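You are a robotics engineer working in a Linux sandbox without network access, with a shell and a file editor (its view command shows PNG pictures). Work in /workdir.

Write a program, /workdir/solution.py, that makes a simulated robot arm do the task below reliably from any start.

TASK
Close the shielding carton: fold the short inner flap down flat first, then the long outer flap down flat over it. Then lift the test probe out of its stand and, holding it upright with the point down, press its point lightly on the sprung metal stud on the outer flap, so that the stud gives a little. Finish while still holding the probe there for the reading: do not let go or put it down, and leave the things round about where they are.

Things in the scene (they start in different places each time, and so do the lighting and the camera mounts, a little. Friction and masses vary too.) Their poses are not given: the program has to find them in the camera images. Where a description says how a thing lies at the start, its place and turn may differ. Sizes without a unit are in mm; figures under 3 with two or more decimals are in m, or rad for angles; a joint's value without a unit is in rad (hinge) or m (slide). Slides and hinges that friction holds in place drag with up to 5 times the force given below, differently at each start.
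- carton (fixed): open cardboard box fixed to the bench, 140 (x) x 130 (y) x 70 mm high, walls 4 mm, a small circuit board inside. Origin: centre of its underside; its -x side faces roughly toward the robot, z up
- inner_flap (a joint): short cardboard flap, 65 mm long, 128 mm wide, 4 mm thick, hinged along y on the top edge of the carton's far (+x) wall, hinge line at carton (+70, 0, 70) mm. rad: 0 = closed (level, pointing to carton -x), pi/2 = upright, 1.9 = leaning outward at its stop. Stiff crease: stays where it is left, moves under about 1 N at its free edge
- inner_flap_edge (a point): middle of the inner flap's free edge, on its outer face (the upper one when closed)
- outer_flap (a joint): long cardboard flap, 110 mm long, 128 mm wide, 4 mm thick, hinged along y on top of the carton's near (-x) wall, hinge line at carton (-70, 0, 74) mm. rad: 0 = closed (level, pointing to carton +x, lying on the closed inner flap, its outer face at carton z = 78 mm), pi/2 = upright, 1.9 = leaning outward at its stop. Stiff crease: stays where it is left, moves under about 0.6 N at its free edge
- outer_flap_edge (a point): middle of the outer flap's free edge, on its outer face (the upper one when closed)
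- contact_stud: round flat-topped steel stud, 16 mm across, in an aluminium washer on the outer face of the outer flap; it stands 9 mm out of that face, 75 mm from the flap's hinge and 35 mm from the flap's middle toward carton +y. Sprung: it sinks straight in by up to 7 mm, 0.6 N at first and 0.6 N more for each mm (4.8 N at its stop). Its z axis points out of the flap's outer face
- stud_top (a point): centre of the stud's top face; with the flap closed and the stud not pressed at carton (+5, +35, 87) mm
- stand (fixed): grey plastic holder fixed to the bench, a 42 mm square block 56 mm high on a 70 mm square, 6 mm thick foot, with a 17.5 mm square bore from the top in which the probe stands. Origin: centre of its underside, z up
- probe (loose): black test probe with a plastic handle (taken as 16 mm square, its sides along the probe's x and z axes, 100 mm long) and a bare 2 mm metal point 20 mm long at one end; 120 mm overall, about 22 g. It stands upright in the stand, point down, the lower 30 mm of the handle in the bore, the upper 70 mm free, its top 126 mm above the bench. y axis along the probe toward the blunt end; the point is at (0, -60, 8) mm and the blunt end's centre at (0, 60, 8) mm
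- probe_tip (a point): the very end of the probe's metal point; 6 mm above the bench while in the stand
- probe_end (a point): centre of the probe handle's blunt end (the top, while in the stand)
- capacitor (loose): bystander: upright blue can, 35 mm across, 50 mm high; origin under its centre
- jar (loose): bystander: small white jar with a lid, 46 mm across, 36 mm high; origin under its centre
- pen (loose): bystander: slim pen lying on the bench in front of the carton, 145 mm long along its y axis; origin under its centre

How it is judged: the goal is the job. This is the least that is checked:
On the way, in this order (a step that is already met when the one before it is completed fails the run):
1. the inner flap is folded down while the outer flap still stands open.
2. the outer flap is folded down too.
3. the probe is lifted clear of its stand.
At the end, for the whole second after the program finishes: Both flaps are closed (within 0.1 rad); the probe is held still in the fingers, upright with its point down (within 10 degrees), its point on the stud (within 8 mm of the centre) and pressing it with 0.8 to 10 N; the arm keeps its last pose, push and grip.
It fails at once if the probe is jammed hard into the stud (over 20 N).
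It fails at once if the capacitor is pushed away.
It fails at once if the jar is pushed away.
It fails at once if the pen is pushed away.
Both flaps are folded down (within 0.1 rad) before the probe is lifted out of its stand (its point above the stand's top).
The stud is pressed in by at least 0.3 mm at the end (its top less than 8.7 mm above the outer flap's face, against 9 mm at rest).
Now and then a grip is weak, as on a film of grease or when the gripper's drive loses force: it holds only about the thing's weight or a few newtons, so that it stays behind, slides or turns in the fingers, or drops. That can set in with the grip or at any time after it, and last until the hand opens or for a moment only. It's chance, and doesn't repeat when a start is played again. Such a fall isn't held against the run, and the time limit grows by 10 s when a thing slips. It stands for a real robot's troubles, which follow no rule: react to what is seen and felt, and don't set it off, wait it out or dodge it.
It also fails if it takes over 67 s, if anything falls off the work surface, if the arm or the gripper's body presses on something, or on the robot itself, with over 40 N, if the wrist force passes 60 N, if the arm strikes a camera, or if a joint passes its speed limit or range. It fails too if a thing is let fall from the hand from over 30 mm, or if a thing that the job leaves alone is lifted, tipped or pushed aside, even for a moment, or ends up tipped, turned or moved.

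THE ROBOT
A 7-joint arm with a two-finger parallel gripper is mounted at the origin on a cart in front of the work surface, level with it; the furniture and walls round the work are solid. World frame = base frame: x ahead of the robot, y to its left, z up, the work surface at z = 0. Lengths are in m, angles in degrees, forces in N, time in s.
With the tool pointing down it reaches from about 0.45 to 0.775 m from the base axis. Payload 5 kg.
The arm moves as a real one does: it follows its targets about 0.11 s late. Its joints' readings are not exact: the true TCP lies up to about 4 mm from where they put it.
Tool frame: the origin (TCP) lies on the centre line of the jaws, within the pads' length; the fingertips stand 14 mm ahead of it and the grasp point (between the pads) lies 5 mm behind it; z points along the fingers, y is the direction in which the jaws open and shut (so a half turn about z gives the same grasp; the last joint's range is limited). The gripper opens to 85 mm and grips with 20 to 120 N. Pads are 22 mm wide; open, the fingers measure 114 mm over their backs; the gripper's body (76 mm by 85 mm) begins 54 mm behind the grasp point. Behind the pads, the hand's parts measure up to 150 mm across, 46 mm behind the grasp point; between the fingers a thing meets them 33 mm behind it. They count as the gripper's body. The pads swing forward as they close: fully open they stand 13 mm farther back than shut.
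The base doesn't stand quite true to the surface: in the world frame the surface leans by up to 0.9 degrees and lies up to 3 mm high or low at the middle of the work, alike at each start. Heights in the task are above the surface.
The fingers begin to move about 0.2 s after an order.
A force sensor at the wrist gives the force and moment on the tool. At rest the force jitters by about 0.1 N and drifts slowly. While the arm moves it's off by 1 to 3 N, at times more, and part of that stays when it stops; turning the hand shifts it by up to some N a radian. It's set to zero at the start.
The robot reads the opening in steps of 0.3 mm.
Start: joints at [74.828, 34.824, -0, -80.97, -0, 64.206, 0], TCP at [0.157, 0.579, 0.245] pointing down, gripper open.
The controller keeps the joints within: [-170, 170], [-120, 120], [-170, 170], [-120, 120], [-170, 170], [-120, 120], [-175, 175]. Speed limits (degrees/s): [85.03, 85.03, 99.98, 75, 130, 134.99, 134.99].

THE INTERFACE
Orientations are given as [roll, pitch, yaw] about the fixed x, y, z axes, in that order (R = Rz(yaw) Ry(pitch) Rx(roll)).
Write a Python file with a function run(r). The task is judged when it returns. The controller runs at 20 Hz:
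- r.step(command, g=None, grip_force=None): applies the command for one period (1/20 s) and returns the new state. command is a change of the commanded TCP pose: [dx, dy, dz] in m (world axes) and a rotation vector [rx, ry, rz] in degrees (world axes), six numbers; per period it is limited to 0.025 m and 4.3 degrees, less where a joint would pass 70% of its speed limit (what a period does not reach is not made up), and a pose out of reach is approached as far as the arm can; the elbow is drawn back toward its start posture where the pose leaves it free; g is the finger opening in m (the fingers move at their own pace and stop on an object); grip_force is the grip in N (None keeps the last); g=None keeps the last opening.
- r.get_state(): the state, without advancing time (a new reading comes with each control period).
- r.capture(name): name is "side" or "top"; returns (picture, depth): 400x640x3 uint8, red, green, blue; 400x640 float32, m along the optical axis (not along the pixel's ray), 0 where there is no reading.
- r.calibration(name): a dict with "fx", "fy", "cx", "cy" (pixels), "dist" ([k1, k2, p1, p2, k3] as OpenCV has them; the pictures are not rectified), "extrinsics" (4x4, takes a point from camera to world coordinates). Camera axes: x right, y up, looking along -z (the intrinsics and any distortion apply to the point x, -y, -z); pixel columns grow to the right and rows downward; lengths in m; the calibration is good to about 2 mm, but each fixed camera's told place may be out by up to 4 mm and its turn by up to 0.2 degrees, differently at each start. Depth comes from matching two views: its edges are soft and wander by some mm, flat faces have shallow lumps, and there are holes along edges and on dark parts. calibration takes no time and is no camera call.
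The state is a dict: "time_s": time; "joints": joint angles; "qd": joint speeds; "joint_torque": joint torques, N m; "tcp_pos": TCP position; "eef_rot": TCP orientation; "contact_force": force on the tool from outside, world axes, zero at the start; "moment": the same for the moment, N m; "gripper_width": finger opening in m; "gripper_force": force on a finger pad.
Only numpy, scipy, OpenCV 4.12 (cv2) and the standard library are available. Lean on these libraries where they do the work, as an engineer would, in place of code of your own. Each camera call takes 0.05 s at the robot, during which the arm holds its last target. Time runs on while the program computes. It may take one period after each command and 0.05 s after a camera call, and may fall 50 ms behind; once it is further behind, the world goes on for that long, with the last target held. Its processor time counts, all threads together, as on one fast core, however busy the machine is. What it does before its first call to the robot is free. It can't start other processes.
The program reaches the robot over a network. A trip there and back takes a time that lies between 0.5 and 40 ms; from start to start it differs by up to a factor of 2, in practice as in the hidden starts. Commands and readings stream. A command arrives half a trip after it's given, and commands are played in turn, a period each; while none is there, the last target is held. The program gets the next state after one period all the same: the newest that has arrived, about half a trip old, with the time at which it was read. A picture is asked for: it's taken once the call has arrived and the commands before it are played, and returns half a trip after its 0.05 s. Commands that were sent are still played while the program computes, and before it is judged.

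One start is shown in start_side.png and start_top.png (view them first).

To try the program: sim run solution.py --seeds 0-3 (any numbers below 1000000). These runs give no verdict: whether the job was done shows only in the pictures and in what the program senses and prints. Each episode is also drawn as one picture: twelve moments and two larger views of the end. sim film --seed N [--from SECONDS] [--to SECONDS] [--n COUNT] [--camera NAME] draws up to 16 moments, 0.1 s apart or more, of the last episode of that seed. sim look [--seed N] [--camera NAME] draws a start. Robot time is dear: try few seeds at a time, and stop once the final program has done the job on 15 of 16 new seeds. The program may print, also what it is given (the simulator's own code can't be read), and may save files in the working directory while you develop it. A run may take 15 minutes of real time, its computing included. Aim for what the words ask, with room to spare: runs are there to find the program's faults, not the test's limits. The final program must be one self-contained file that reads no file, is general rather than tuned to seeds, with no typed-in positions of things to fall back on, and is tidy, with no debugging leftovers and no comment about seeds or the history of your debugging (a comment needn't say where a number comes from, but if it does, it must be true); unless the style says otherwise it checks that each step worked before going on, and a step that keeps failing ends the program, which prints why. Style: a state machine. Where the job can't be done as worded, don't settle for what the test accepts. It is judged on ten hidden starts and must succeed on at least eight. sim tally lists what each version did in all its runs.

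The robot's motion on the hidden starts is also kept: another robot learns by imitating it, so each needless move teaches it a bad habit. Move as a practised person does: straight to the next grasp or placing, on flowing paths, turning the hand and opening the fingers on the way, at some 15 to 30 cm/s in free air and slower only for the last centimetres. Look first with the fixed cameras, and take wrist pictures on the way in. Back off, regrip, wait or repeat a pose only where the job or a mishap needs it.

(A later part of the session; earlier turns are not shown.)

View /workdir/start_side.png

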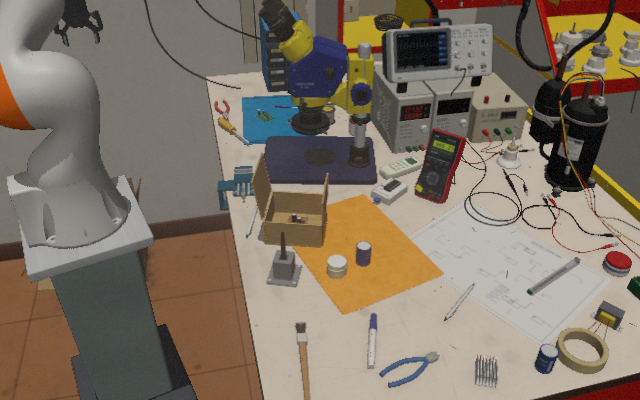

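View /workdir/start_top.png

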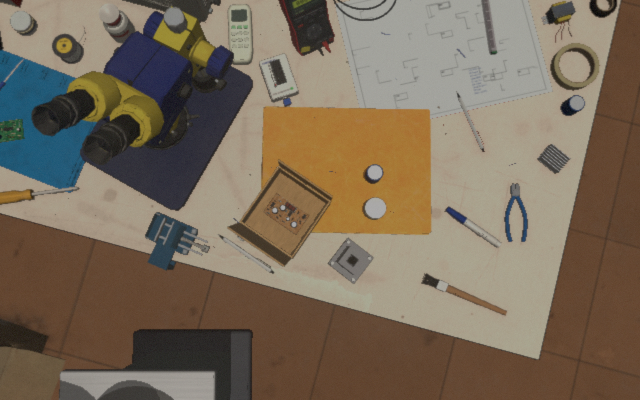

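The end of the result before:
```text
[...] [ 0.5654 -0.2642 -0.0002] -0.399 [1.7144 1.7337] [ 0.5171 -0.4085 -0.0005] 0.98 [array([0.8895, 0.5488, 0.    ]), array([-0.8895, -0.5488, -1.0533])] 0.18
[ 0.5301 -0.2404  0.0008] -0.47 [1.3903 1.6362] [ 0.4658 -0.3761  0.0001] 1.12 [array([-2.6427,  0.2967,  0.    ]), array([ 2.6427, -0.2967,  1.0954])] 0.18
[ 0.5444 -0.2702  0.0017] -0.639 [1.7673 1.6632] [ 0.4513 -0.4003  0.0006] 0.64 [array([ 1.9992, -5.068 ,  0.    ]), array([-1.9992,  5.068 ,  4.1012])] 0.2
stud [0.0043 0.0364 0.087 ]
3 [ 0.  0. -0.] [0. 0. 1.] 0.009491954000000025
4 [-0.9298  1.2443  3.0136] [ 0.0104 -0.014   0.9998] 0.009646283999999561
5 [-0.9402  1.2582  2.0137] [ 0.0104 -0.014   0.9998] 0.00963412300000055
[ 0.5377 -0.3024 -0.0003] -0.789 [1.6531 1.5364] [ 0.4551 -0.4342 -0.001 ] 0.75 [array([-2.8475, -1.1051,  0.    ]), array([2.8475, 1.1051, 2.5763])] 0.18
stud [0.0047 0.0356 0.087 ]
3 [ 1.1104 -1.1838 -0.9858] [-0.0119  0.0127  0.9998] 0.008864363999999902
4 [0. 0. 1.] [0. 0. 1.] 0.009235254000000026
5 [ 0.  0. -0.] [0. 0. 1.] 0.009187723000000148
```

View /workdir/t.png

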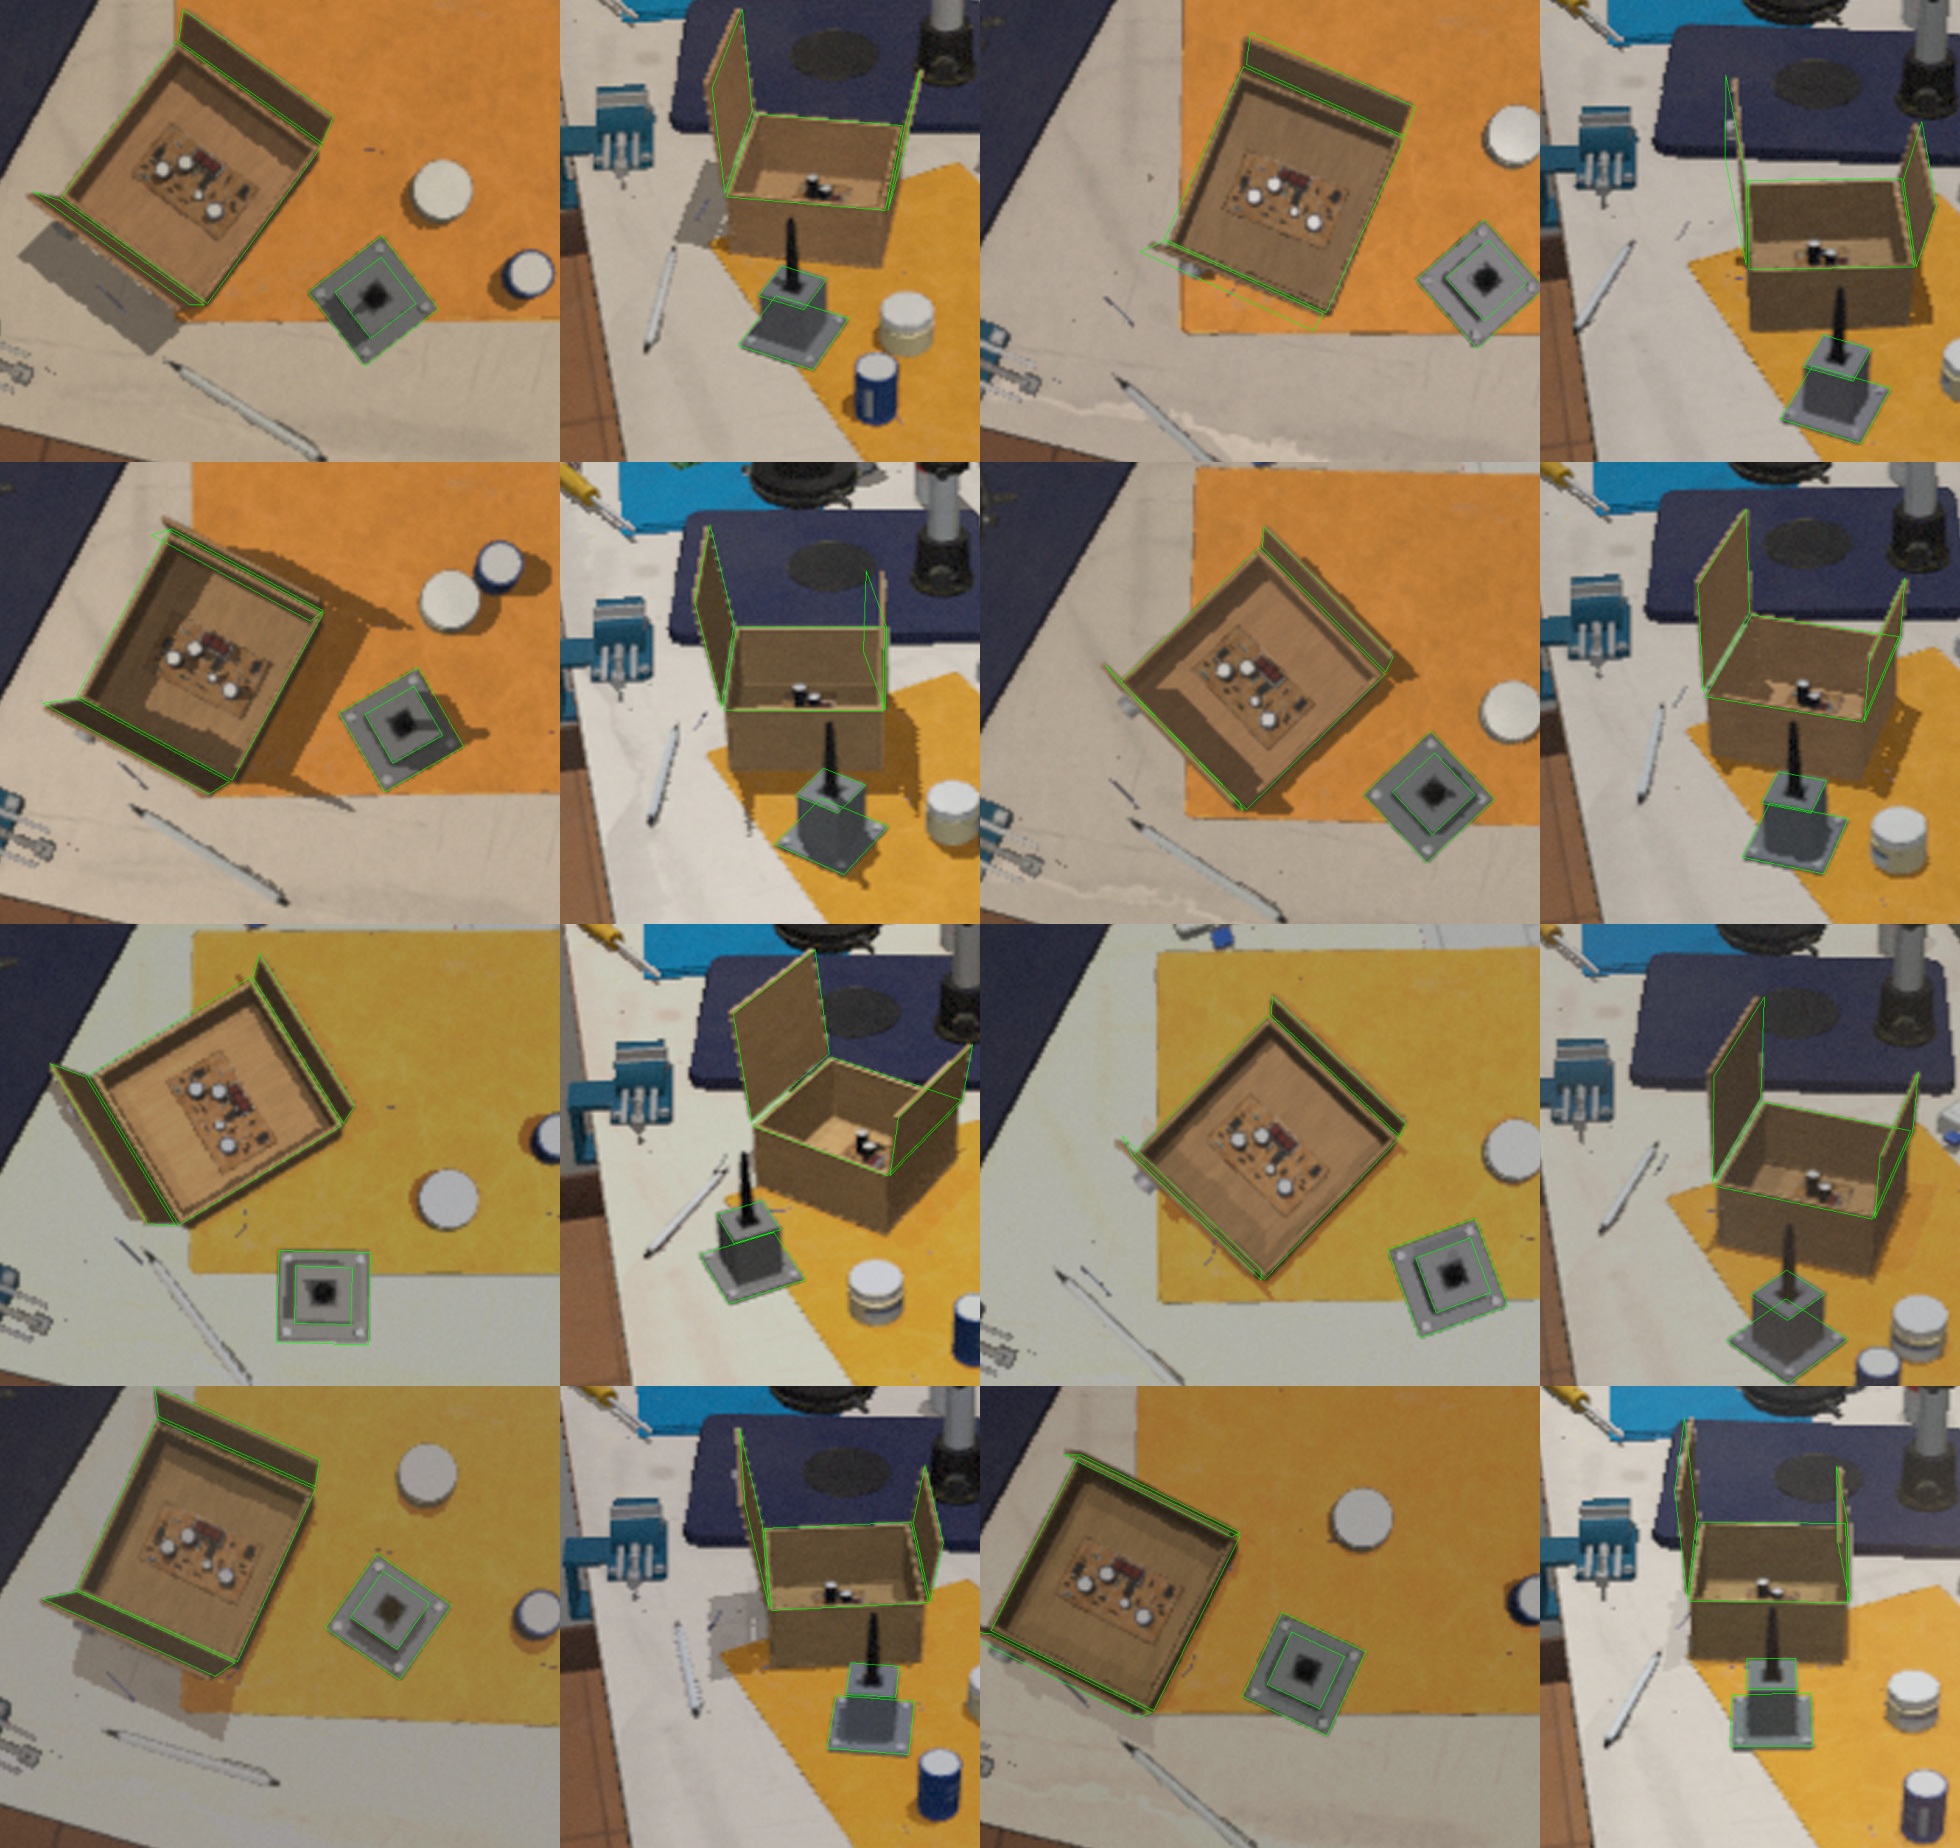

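```bash
cd /workdir; cp solution.py part1.py; cat > part2.py <<'E'


def probe_in_stand(side, stand):
    """Whether the probe stands at its full depth in the stand."""
    shifts = grid(0.002, 0.002) @ np.eye(2, 3)
    shaft, above = (dark_line(side, stand.world(np.outer(np.linspace(*span, 8), UP)) + shifts[:, None])
                    for span in ((0.075, 0.120), (0.138, 0.150)))
    return shaft.mean(axis=1).max() > 0.25 and above.mean(axis=1).max() < 0.25


# ---------------------------------------------------------------- motion

def round_corners(rows, radii):
    """The polyline through the rows, each inner corner cut by a parabola."""
    t = np.linspace(0, 1, 16)[:, None]
    parts = [rows[:1]]
    for before, corner, after, radius in zip(rows, rows[1:], rows[2:], radii):
        a, b = (corner + (end - corner) * min(0.5, radius / (np.linalg.norm((end - corner)[:3]) + 1e-9))
                for end in (before, after))
        parts.append((1 - t) ** 2 * a + 2 * t * (1 - t) * corner + t ** 2 * b)
    return np.vstack(parts + [rows[-1:]])


def arm_angles(wrist):
    """Base, shoulder and elbow angles for wrist positions, with the elbow up."""
    out, up = np.hypot(wrist[:, 0], wrist[:, 1]), wrist[:, 2] - SHOULDER_Z
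    cosine = (out ** 2 + up ** 2 - UPPER_ARM ** 2 - FOREARM ** 2) / (2 * UPPER_ARM * FOREARM)
    elbow = np.arccos(np.clip(cosine, -1, 1))
    shoulder = np.arctan2(out, up) - np.arctan2(FOREARM * np.sin(elbow), UPPER_ARM + FOREARM * np.cos(elbow))
    return np.c_[bearing(wrist.T), shoulder, elbow]


def schedule(path, start_rot, start_speed, end_speed):
    """One pose per period along a path whose rows are position, turn from start_rot, speed."""
    steps = np.linalg.norm(np.diff(path[:, :6], axis=0) * [1, 1, 1, 0.05, 0.05, 0.05], axis=1)
    length = np.r_[0, np.cumsum(steps + 1e-9)]

    def at(s):
        rows = np.stack([np.interp(s, length, column) for column in path.T], 1)
        return rows, Rotation.from_rotvec(rows[:, 3:6]) * start_rot

    s, ds = np.linspace(0, length[-1], max(5, int(length[-1] / 0.002)), retstep=True)
    rows, rots = at(s)
    slope = np.gradient(rows, ds, axis=0)
    bend = np.linalg.norm(np.gradient(slope[:, :3], ds, axis=0), axis=1)
    joints = np.gradient(arm_angles(rows[:, :3] - rots.apply(WRIST_TO_TCP * UP)), ds, axis=0)
    speed = 1 / np.maximum.reduce([
        1 / rows[:, 6], np.abs(joints / JOINT_SPEEDS).max(axis=1),
        np.linalg.norm(slope[:, 3:6], axis=1) / TURN_RATE, np.sqrt(bend / (1.5 * ACCELERATION))])
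    speed[0], speed[-1] = start_speed, end_speed
    gain = 2 * ACCELERATION * s
    squared = np.minimum.accumulate(speed ** 2 - gain) + gain
    squared = np.minimum.accumulate((squared + gain)[::-1])[::-1] - gain
    speed = np.sqrt(np.maximum(squared, 0))
    times = np.r_[0, np.cumsum(2 * ds / (speed[1:] + speed[:-1]))]
    ticks = np.linspace(0, times[-1], int(times[-1] / DT) + 2)[1:]
    rows, rots = at(CubicHermiteSpline(times, s, speed)(ticks))
    return zip(rows[:, :3], rots)


class Arm:
    """Keeps the commanded pose and the latest readings."""

    def __init__(self, robot):
        self.robot = robot
        self.read(robot.get_state())
        self.pos, self.rot = self.tcp, self.tcp_rot
        self.opening = self.grip = None

    def read(self, state):
        self.tcp = np.array(state["tcp_pos"])
        self.tcp_rot = Rotation.from_euler("xyz", state["eef_rot"], degrees=True)
        self.force = np.array(state["contact_force"])
        self.width, self.pad_force = state["gripper_width"], state["gripper_force"]

    def step(self, shift=(0, 0, 0), rot=None):
        rot = self.rot if rot is None else rot
        turn = (rot * self.rot.inv()).as_rotvec(degrees=True)
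        self.read(self.robot.step([*shift, *turn], self.opening, self.grip))
        self.pos, self.rot = self.pos + shift, rot

    def move(self, waypoints, start_speed=0.0, end_speed=0.0, max_force=25):
        """Flow through waypoints (position, rotation, speed, corner radius); False if blocked."""
        rows = [[*self.pos, 0, 0, 0, waypoints[0][2]]]
        rows += [[*pos, *(rot * self.rot.inv()).as_rotvec(), speed] for pos, rot, speed, _ in waypoints]
        path = round_corners(np.array(rows), [waypoint[3] for waypoint in waypoints])
        for pos, rot in schedule(path, self.rot, start_speed, end_speed):
            before = self.force
            self.step(pos - self.pos, rot)
            if min(np.linalg.norm(before) * 2.5, np.linalg.norm(self.force)) > max_force:
                self.step(np.clip(self.tcp - self.pos, -0.012, 0.012) + 0.002 * unit(self.force))
                self.resume_from_rest()
                return False
        return True

    def resume_from_rest(self):
        """Let the arm stop, and take the commanded pose from where it has stopped."""
        for _ in range(6):
            self.step()
        if np.linalg.norm(self.force) < 10:
            self.pos, self.rot = self.tcp, self.tcp_rot

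    def touch_down(self, lowest, speed):
        """Go down until something firm is felt and ease off it; the TCP's height there, or None."""
        felt = [self.force[2]]
        while self.pos[2] > lowest:
            self.step(-speed * DT * UP)
            if self.force[2] > max(np.median(felt[-6:]), 2) + 4 or self.force[2] > 16:
                touched = self.tcp[2]
                self.step((touched + 0.002 - self.pos[2]) * UP)
                return touched
            felt.append(self.force[2])
        return None

    def holds_probe(self):
        return abs(self.width - HANDLE_WIDTH) < 0.005


# ---------------------------------------------------------------- the job

class State(Enum):
    SURVEY = auto()
    FOLD_INNER = auto()
    FOLD_OUTER = auto()
    REACH_PROBE = auto()
    GRASP = auto()
    LIFT = auto()
    PUT_BACK = auto()
    FIND_PROBE = auto()
    AIM = auto()
    PRESS = auto()
    DONE = auto()


class Job:
    """The state machine: each state's method does its step, checks it and names the next state."""

    def __init__(self, robot):
        self.arm = Arm(robot)
        self.top, self.side = Camera(robot, "top"), Camera(robot, "side")
        self.tries = Counter()
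        self.trouble = "no reason noted"
        self.bench = self.carton = self.flap_angles = self.stand = self.tall_things = self.stud = None
        self.tip_in_hand = self.axis_in_hand = None  # the held probe, in the tool frame
        self.misses = 0

    def run(self):
        state = State.SURVEY
        while state is not State.DONE:
            self.tries[state] += 1
            if self.tries[state] > MAX_TRIES:
                raise Failed(f"{state.name} keeps failing: {self.trouble}")
            state = getattr(self, state.name.lower())()

    def recover(self, state, trouble):
        print(f"{trouble}; going to {state.name}")
        self.trouble = trouble
        return state

    def survey(self):
        cameras = self.top, self.side
        for camera in cameras:
            camera.shoot()
        self.bench = find_bench(cameras)
        self.stand = find_stand(self.top, self.bench)
        if self.stand is None:
            return self.recover(State.SURVEY, "the stand with its probe is not seen")
        register(self.top, self.side, self.stand)
        found = find_carton(cameras, self.bench)
        if found is None:
            return self.recover(State.SURVEY, "the open carton is not seen")
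        self.carton, self.flap_angles = found
        points = self.top.cloud()
        self.tall_things = points[in_reach(points) & (points[..., 2] > 0.22)]
        return State.FOLD_INNER

    # Folding

    def swing_in(self, goal, rot):
        """Waypoints round the base to the goal, passing inside whatever stands tall on the bench."""
        arm = self.arm
        radius = np.hypot(*self.tall_things[:, :2].T).min(initial=0.6) - 0.13
        radius = max(radius, 0.38)
        tall = cKDTree(self.tall_things[:, :2])
        start, sweep = bearing(arm.pos), bearing(goal) - bearing(arm.pos)
        turn = (rot * arm.rot.inv()).as_rotvec()

        def waypoint(share, out):
            pos = rot_z(start + share * sweep) @ [radius + out, 0, goal[2] + 0.02]
            return pos, Rotation.from_rotvec(min(share, 1) * turn) * arm.rot, FAST, 0.2

        for share in np.arange(0.85, 1.11, 0.05):
            way_out = np.linspace(waypoint(share, 0.02)[0], goal, 10)
            if tall.query(way_out[:, :2])[0].min() > 0.125:
                break
        return [waypoint(0.3, 0.03), waypoint(0.6, 0), waypoint(share, 0.02), (goal, rot, FAST, 0.04)]

    def fold(self, flap, doubt):
        """Sweep the flap down until it is felt to stop.

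        Returns how far above the expected height it stopped, or None if that exceeds `doubt`.
        """
        arm, carton = self.arm, self.carton
        rot = pointing_down(carton.yaw)
        over = OUTER.hinge[2] + OUTER.length + FINGERTIP + 0.03
        here = carton.local(arm.pos)
        if np.hypot(*here[:2]) > 0.3:
            route = self.swing_in(carton.world([-0.05, PUSH_Y, over]), rot)
        else:
            route = [(carton.world([here[0] - 0.015, here[1], over]), rot, FAST, 0.06)]
        angle = min(max(self.flap_angles[flap], np.pi / 2) + 0.2, FLAP_STOP)
        self.flap_angles[flap] = FLAP_STOP  # a further try starts from right outside
        behind = flap.point(angle, flap.length)[0] - flap.toward * (PAD_HALF + 0.011)
        route += [
            (carton.world([behind, PUSH_Y, flap.hinge[2] + flap.length + 0.048]), rot, FAST, 0.04),
            (carton.world([behind, PUSH_Y, flap.pushing_tcp(np.pi / 2)[2]]), rot, FOLD, 0.04)]
        route += [(carton.world(flap.pushing_tcp(a)), rot, FOLD, 0.04)
                  for a in np.linspace(1.45, 0.7 * doubt / flap.push_radius, 8)]
        flat = carton.world(flap.pushing_tcp(0))[2]
        creep = 0.008
        arm.opening, arm.grip = 0.0, GRIP_SOFT
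        if not arm.move(route, end_speed=creep) and arm.tcp[2] > flat + doubt:
            return None
        touched = arm.touch_down(flat - doubt - 0.001, creep)
        return None if touched is None or touched > flat + doubt else touched - flat

    def fold_inner(self):
        error = self.fold(INNER, doubt=0.008)
        if error is None:
            return self.recover(State.FOLD_INNER, "the inner flap is not felt to lie flat")
        # The touch tells how high the bench is by the arm's own readings.
        self.bench[2] += error
        for thing in (self.carton, self.stand, self.top, self.side):
            thing.pos[2] += error
        return State.FOLD_OUTER

    def fold_outer(self):
        if self.fold(OUTER, doubt=0.003) is None:
            return self.recover(State.FOLD_OUTER, "the outer flap is not felt to lie flat")
        return State.REACH_PROBE

    # Taking the probe

    def reach_probe(self):
        """Bring the open jaws down round the handle, turned so that a slip shows in the side camera."""
        arm, stand = self.arm, self.stand
        facing = bearing(stand.pos - self.side.pos) - np.pi / 2
        rot = pointing_down(facing + (stand.yaw - facing + np.pi / 4) % (np.pi / 2) - np.pi / 4)
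        grasp = stand.world(GRASP_Z * UP)
        above = grasp + 0.072 * UP
        route = [(above, rot, FAST, 0.03), (grasp + 0.02 * UP, rot, FOLD, 0), (grasp, rot, NEAR, 0)]
        if arm.pos[2] < above[2] - 0.02:
            rise = [*(0.85 * arm.pos[:2] + 0.15 * above[:2]), above[2]]
            route.insert(0, (rise, arm.rot, FAST, 0.06))
        arm.opening = OPENING
        if not arm.move(route, max_force=12):
            arm.move([(arm.pos + 0.04 * UP, arm.rot, FOLD, 0)])
            arm.opening = 0.06
            return self.recover(State.FIND_PROBE, "the hand met something on its way to the probe")
        return State.GRASP

    def grasp(self):
        """Close on the handle, giving way sideways so that the jaws centre on the fixed stand."""
        arm = self.arm
        arm.opening, arm.grip = 0.030, GRIP_SOFT
        arm.step()
        while arm.holds_probe() and arm.pad_force > 0.5:
            arm.step()
        if self.stud is None:
            self.top.shoot()
            self.stud = find_stud(self.top, self.carton)
        jaws = arm.rot.apply([0, 1, 0])
        unloaded = None
        for tick in range(24):
            if tick <= 2:
                unloaded = arm.force
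            load = (arm.force - unloaded) @ jaws
            if arm.holds_probe() and arm.pad_force > 0.5 * GRIP and abs(load) < 2.5:
                break
            arm.opening = max(0.0, arm.opening - 0.004)
            if tick == 6:
                arm.grip = GRIP
            arm.step(jaws * np.clip(3e-5 * load, -0.001, 0.001) * (abs(load) > 1))
        else:
            if arm.holds_probe():
                return self.recover(State.GRASP, "the grip is weak")
            arm.opening = OPENING
            arm.move([(arm.pos + 0.1 * UP, arm.rot, FOLD, 0)])
            return self.recover(State.FIND_PROBE, "the jaws did not close on the handle")
        self.note_hold(self.stand.world(FOOT_H * UP), UP, arm.pos)
        return State.LIFT

    def note_hold(self, tip, axis, tcp):
        self.tip_in_hand, self.axis_in_hand = self.arm.rot.inv().apply([tip - tcp, axis])

    def look_at_probe(self):
        """Check how the probe sits in the hand, and note it; returns whether it has slipped."""
        arm = self.arm
        self.side.shoot()
        arm.step()
        offset, axis, jaws = arm.rot.apply([self.tip_in_hand, self.axis_in_hand, [0, 1, 0]])
        seen = find_held_probe(self.side, arm.tcp + offset, axis, jaws)
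        if seen is None:
            return False
        slid = (arm.tcp + offset - seen[0]) @ axis
        if slid < 0.005 and seen[1] @ axis > np.cos(np.radians(4.5)):
            return False
        self.note_hold(*seen, arm.tcp)
        arm.grip = GRIP_HARD
        return True

    def lift(self):
        arm = self.arm
        clear = arm.pos + 0.03 * UP
        top = arm.pos + (STUD[2] + HOVER - FOOT_H) * UP
        if not arm.move([(clear, arm.rot, FOLD, 0), (top, arm.rot, FAST, 0)], max_force=35):
            return self.recover(State.PUT_BACK, "the probe sticks in the stand")
        slipped = self.look_at_probe()
        if not arm.holds_probe():
            return self.recover(State.FIND_PROBE, "the probe slid out of the fingers")
        if slipped:
            return self.recover(State.PUT_BACK, "the probe slides in the fingers")
        return State.AIM

    def put_back(self):
        """Lower the probe straight back into its bore, to take a fresh grip."""
        arm = self.arm
        tip = arm.pos + arm.rot.apply(self.tip_in_hand)
        depth = tip[2] - self.stand.world(FOOT_H * UP)[2]
        grasp = np.r_[arm.pos[:2], self.stand.world(GRASP_Z * UP)[2]]
        seated = max(arm.pos[2] - depth, grasp[2])
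        rim = seated + STAND_H - FOOT_H - POINT_LENGTH
        if arm.pos[2] > rim + 0.01:
            arm.move([(np.r_[arm.pos[:2], rim + 0.008], arm.rot, FOLD, 0)], end_speed=0.02)
        touched = arm.touch_down(seated + 0.004, 0.02)
        if touched is not None and touched > seated + 0.018 and arm.holds_probe():
            arm.move([(arm.pos + (STUD[2] + HOVER - STAND_H + POINT_LENGTH) * UP, arm.rot, FOLD, 0)])
            return self.recover(State.AIM, "the probe does not go back into its bore")
        arm.opening = OPENING
        for _ in range(6):
            arm.step()
        if arm.pos[2] > grasp[2] + 0.002:
            arm.move([(grasp, arm.rot, NEAR, 0)], max_force=12)
        return State.GRASP

    def find_probe(self):
        self.arm.opening = OPENING
        self.side.shoot()
        if probe_in_stand(self.side, self.stand):
            return State.REACH_PROBE
        raise Failed("the probe has fallen")

    # The reading

    def over_stud(self, gap):
        """Hand pose that holds the probe upright with its point `gap` above the stud."""
        axis = self.arm.rot.apply(self.axis_in_hand)
        rot = Rotation.align_vectors(UP, axis)[0] * self.arm.rot
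        target = self.carton.world(STUD) if self.stud is None else self.stud
        if self.misses > 1:
            target = target + rot_z(2.1 * self.misses) @ [0.007, 0, 0]
        return target + gap * UP - rot.apply(self.tip_in_hand), rot

    def aim(self):
        """Carry the probe over the stud, and check that it still sits in the hand as it did."""
        arm = self.arm
        pos, rot = self.over_stud(HOVER)
        route = [(pos, rot, FAST, 0)]
        if arm.pos[2] < pos[2] - 0.01:
            route.insert(0, (np.r_[arm.pos[:2], pos[2]], arm.rot, FOLD, 0.01))
        arrived = arm.move(route, max_force=12)
        slipped = self.look_at_probe()
        if not arm.holds_probe():
            return self.recover(State.FIND_PROBE, "the probe fell from the fingers")
        if not arrived:
            return self.recover(State.AIM, "the probe met something on the way")
        if slipped:
            print("the probe has shifted in the fingers; aiming anew")
        return State.PRESS

    def press(self):
        """Sink the stud by feel, and hold until the force is steady."""
        arm = self.arm
        creep, stiffness = 0.007, 600  # m/s, N/m
        pos, rot = self.over_stud(0.012 if arm.grip == GRIP_HARD or self.misses else 0.006)
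        if not arm.move([(pos, rot, FOLD, 0)], end_speed=creep, max_force=10):
            self.misses += 1
            return self.recover(State.AIM, "the point met something early")
        # In a weak grip the probe can slide up until it meets the palm.
        lowest = self.carton.world(LID_Z * UP)[2] + PROBE_LENGTH - PALM - 0.004
        forces, heights, still = [], [], 0
        while still < 10:
            forces.append(arm.force[2])
            heights.append(arm.tcp[2])
            settled = len(forces) > 9
            free = np.median(forces[4:10] if settled else forces)
            pressing = np.mean(forces[-3:]) - free
            coming = pressing + stiffness * (np.mean(heights[-3:]) - arm.pos[2])
            if not arm.holds_probe():
                return self.recover(State.FIND_PROBE, "the probe fell from the fingers")
            if forces[-1] - free > 2 * PRESS_FORCE or arm.pos[2] < lowest:
                self.misses += 1
                arm.step(0.003 * UP)
                return self.recover(State.AIM, "the stud is not felt to give")
            if settled and coming > PRESS_FORCE - (0.35 if still else 0):
                still += 1
                arm.step()
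            else:
                still = 0
                arm.step(-creep * DT * UP)
        if self.look_at_probe():
            return self.recover(State.AIM, "the probe turned in the fingers")
        pressing = arm.force[2] - free
        if pressing < 0.6 * PRESS_FORCE or not arm.holds_probe():
            return self.recover(State.AIM, "the press did not last")
        print(f"holding the probe on the stud with {pressing:.1f} N")
        return State.DONE


def run(r):
    try:
        Job(r).run()
    except Failed as reason:
        print(f"stopped: {reason}")
E
cat > devtail.py <<'E'


import pickle as _pk, time as _tm
class _Rec:
    def __init__(s,r): s.r=r;s.log=[];s.pics=[];s.job=None;s.tag=""
    def calibration(s,n): return s.r.calibration(n)
    def get_state(s): return s.r.get_state()
    def capture(s,n):
        p=s.r.capture(n);s.pics.append((s.tag,n,p,len(s.log)));return p
    def step(s,c,g=None,f=None):
        g,f=_fault(s,g,f)
        st=s.r.step(c,g,f);s.log.append((s.tag,s.job.arm.pos+c[:3],st));return st
def _fault(s,g,f): return g,f
def run(r):
    R=_Rec(r);J=Job(R);R.job=J
    def wrap(name):
        fn=getattr(J,name)
        def w():
            R.tag=name;n=len(R.log);o=fn()
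            F=np.array([s["contact_force"] for _,_,s in R.log[n:]]).reshape(-1,3)
            print("[%s %.1fs F%.0f gf%.0f]"%(name,r.get_state()["time_s"],np.linalg.norm(F,axis=1).max(initial=0),J.arm.pad_force),end=" ");return o
        setattr(J,name,w)
    for s in State:
        if s is not State.DONE: wrap(s.name.lower())
    try: J.run()
    except Failed as e: print("stopped:",e)
    finally:
        for n in("top","side"): R.tag="end";R.capture(n)
        fs=[]
        for k in range(20): fs.append(r.step([0]*6)["contact_force"][2])
        print("\nend fz",np.round([np.mean(fs[:5]),np.mean(fs[-5:])],2),"stud",None if J.stud is None else np.round(J.carton.local(J.stud)*1000,1),"C",np.round(J.carton.pos,3),round(J.carton.yaw,2),"hold",None if J.tip_in_hand is None else np.round(J.tip_in_hand*1000,1))
        _pk.dump(dict(log=R.log,pics=R.pics,cal={n:r.calibration(n) for n in("top","side")},stud=J.stud,C=(J.carton.pos,J.carton.yaw),S=(J.stand.pos,J.stand.yaw),cam=(J.top.pos,J.side.pos),tall=J.tall_things,bench=J.bench),open("data/r_%d.pkl"%_tm.time_ns(),"wb"))
E
cat > mk.sh <<'E'
cat part1.py part2.py > solution.py; cat solution.py devtail.py > dev.py
E
sh mk.sh; sim run dev.py --seeds 2-5
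```

```text
seed 2: ran (36.61 s, 0.18 s of it while the program computed)
  peaks (forces smoothed over 0.04 s; joint_speed as a share of its limit): {'wrist_N': 21.56, 'joint_speed': 0.6}
  printed:
    [survey 0.3s F0 gf0] [fold_inner 6.5s F20 gf9] [fold_outer 9.9s F23 gf11] [reach_probe 11.4s F9 gf0] [grasp 12.2s F32 gf48] the probe slides in the fingers; going to PUT_BACK
    [lift 13.3s F4 gf48] [put_back 16.2s F2 gf0] [grasp 16.8s F15 gf49] the probe slides in the fingers; going to PUT_BACK
    [lift 17.8s F3 gf49] [put_back 20.8s F3 gf0] [grasp 21.2s F9 gf49] the probe slides in the fingers; going to PUT_BACK
    [lift 22.3s F3 gf49] [put_back 25.2s F3 gf0] [grasp 25.7s F11 gf49] the probe slides in the fingers; going to PUT_BACK
    [lift 26.8s F3 gf49] [put_back 29.7s F3 gf0] [grasp 30.2s F9 gf42] the probe slides in the fingers; going to PUT_BACK
    [lift 31.2s F3 gf49] [put_back 34.1s F2 gf0] stopped: GRASP keeps failing: the probe slides in the fingers
    
    end fz [ 0.06 -0.04] stud [ 4.6 34.6 87. ] C [ 0.542 -0.26  -0.001] -0.51 hold [ 0.7 -4.7 98. ]
seed 3: ran (33.93 s, 0.24 s of it while the program computed)
  peaks (forces smoothed over 0.04 s; joint_speed as a share of its limit): {'wrist_N': 24.4, 'joint_speed': 0.6}
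  printed:
    [survey 0.4s F0 gf0] [fold_inner 6.8s F24 gf11] [fold_outer 10.2s F24 gf10] the hand met something on its way to the probe; going to FIND_PROBE
    [reach_probe 11.1s F21 gf0] [find_probe 11.1s F0 gf0] [reach_probe 12.5s F3 gf0] [grasp 13.1s F2 gf49] the probe slides in the fingers; going to PUT_BACK
    [lift 14.1s F3 gf49] [put_back 17.1s F6 gf0] [grasp 17.6s F2 gf49] the probe slides in the fingers; going to PUT_BACK
    [lift 18.6s F3 gf49] [put_back 21.6s F2 gf0] [grasp 22.1s F1 gf49] the probe slides in the fingers; going to PUT_BACK
    [lift 23.1s F3 gf49] the probe does not go back into its bore; going to AIM
    [put_back 25.7s F18 gf98] [aim 27.0s F3 gf98] holding the probe on the stud with 1.8 N
    [press 31.4s F2 gf98] 
    end fz [1.35 1.33] stud [ 4.2 35.1 87. ] C [ 0.54  -0.338 -0.001] -0.41 hold [-0.8 -0.6 98. ]
seed 4: ran (20.42 s, 0.21 s of it while the program computed)
  peaks (forces smoothed over 0.04 s; joint_speed as a share of its limit): {'wrist_N': 20.34, 'joint_speed': 0.6}
  printed:
    [survey 0.3s F0 gf0] [fold_inner 6.6s F23 gf10] [fold_outer 9.8s F18 gf9] [reach_probe 11.3s F5 gf0] the grip is weak; going to GRASP
    [grasp 12.7s F18 gf1] [grasp 13.4s F11 gf49] [lift 14.4s F4 gf49] [aim 15.6s F5 gf49] holding the probe on the stud with 1.8 N
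    [press 17.9s F3 gf49] 
    end fz [1.48 1.58] stud [ 4.6 33.7 87. ] C [ 0.545 -0.337 -0.001] -0.79 hold [ 0.2  0.8 92. ]
seed 5: ran (21.53 s, 0.27 s of it while the program computed)
  peaks (forces smoothed over 0.04 s; joint_speed as a share of its limit): {'wrist_N': 26.06, 'joint_speed': 0.6}
  printed:
    [survey 0.4s F0 gf0] [fold_inner 6.9s F25 gf11] [fold_outer 10.2s F24 gf9] the hand met something on its way to the probe; going to FIND_PROBE
    [reach_probe 11.1s F17 gf0] [find_probe 11.2s F0 gf0] [reach_probe 12.9s F4 gf0] [grasp 13.8s F5 gf50] [lift 14.8s F3 gf50] the probe has shifted in the fingers; aiming anew
    [aim 16.1s F3 gf50] holding the probe on the stud with 1.7 N
    [press 19.0s F3 gf99] 
    end fz [1.63 1.7 ] stud [ 5.9 34.2 87. ] C [ 0.563 -0.276 -0.001] -1.05 hold [-6.3 -0.5 88.6]
seed 2 drawn, picture: /workdir/pics/film_14_2.png
seed 3 drawn, picture: /workdir/pics/film_14_3.png
seed 4 drawn, picture: /workdir/pics/film_14_4.png
seed 5 drawn, picture: /workdir/pics/film_14_5.png
4 run
```

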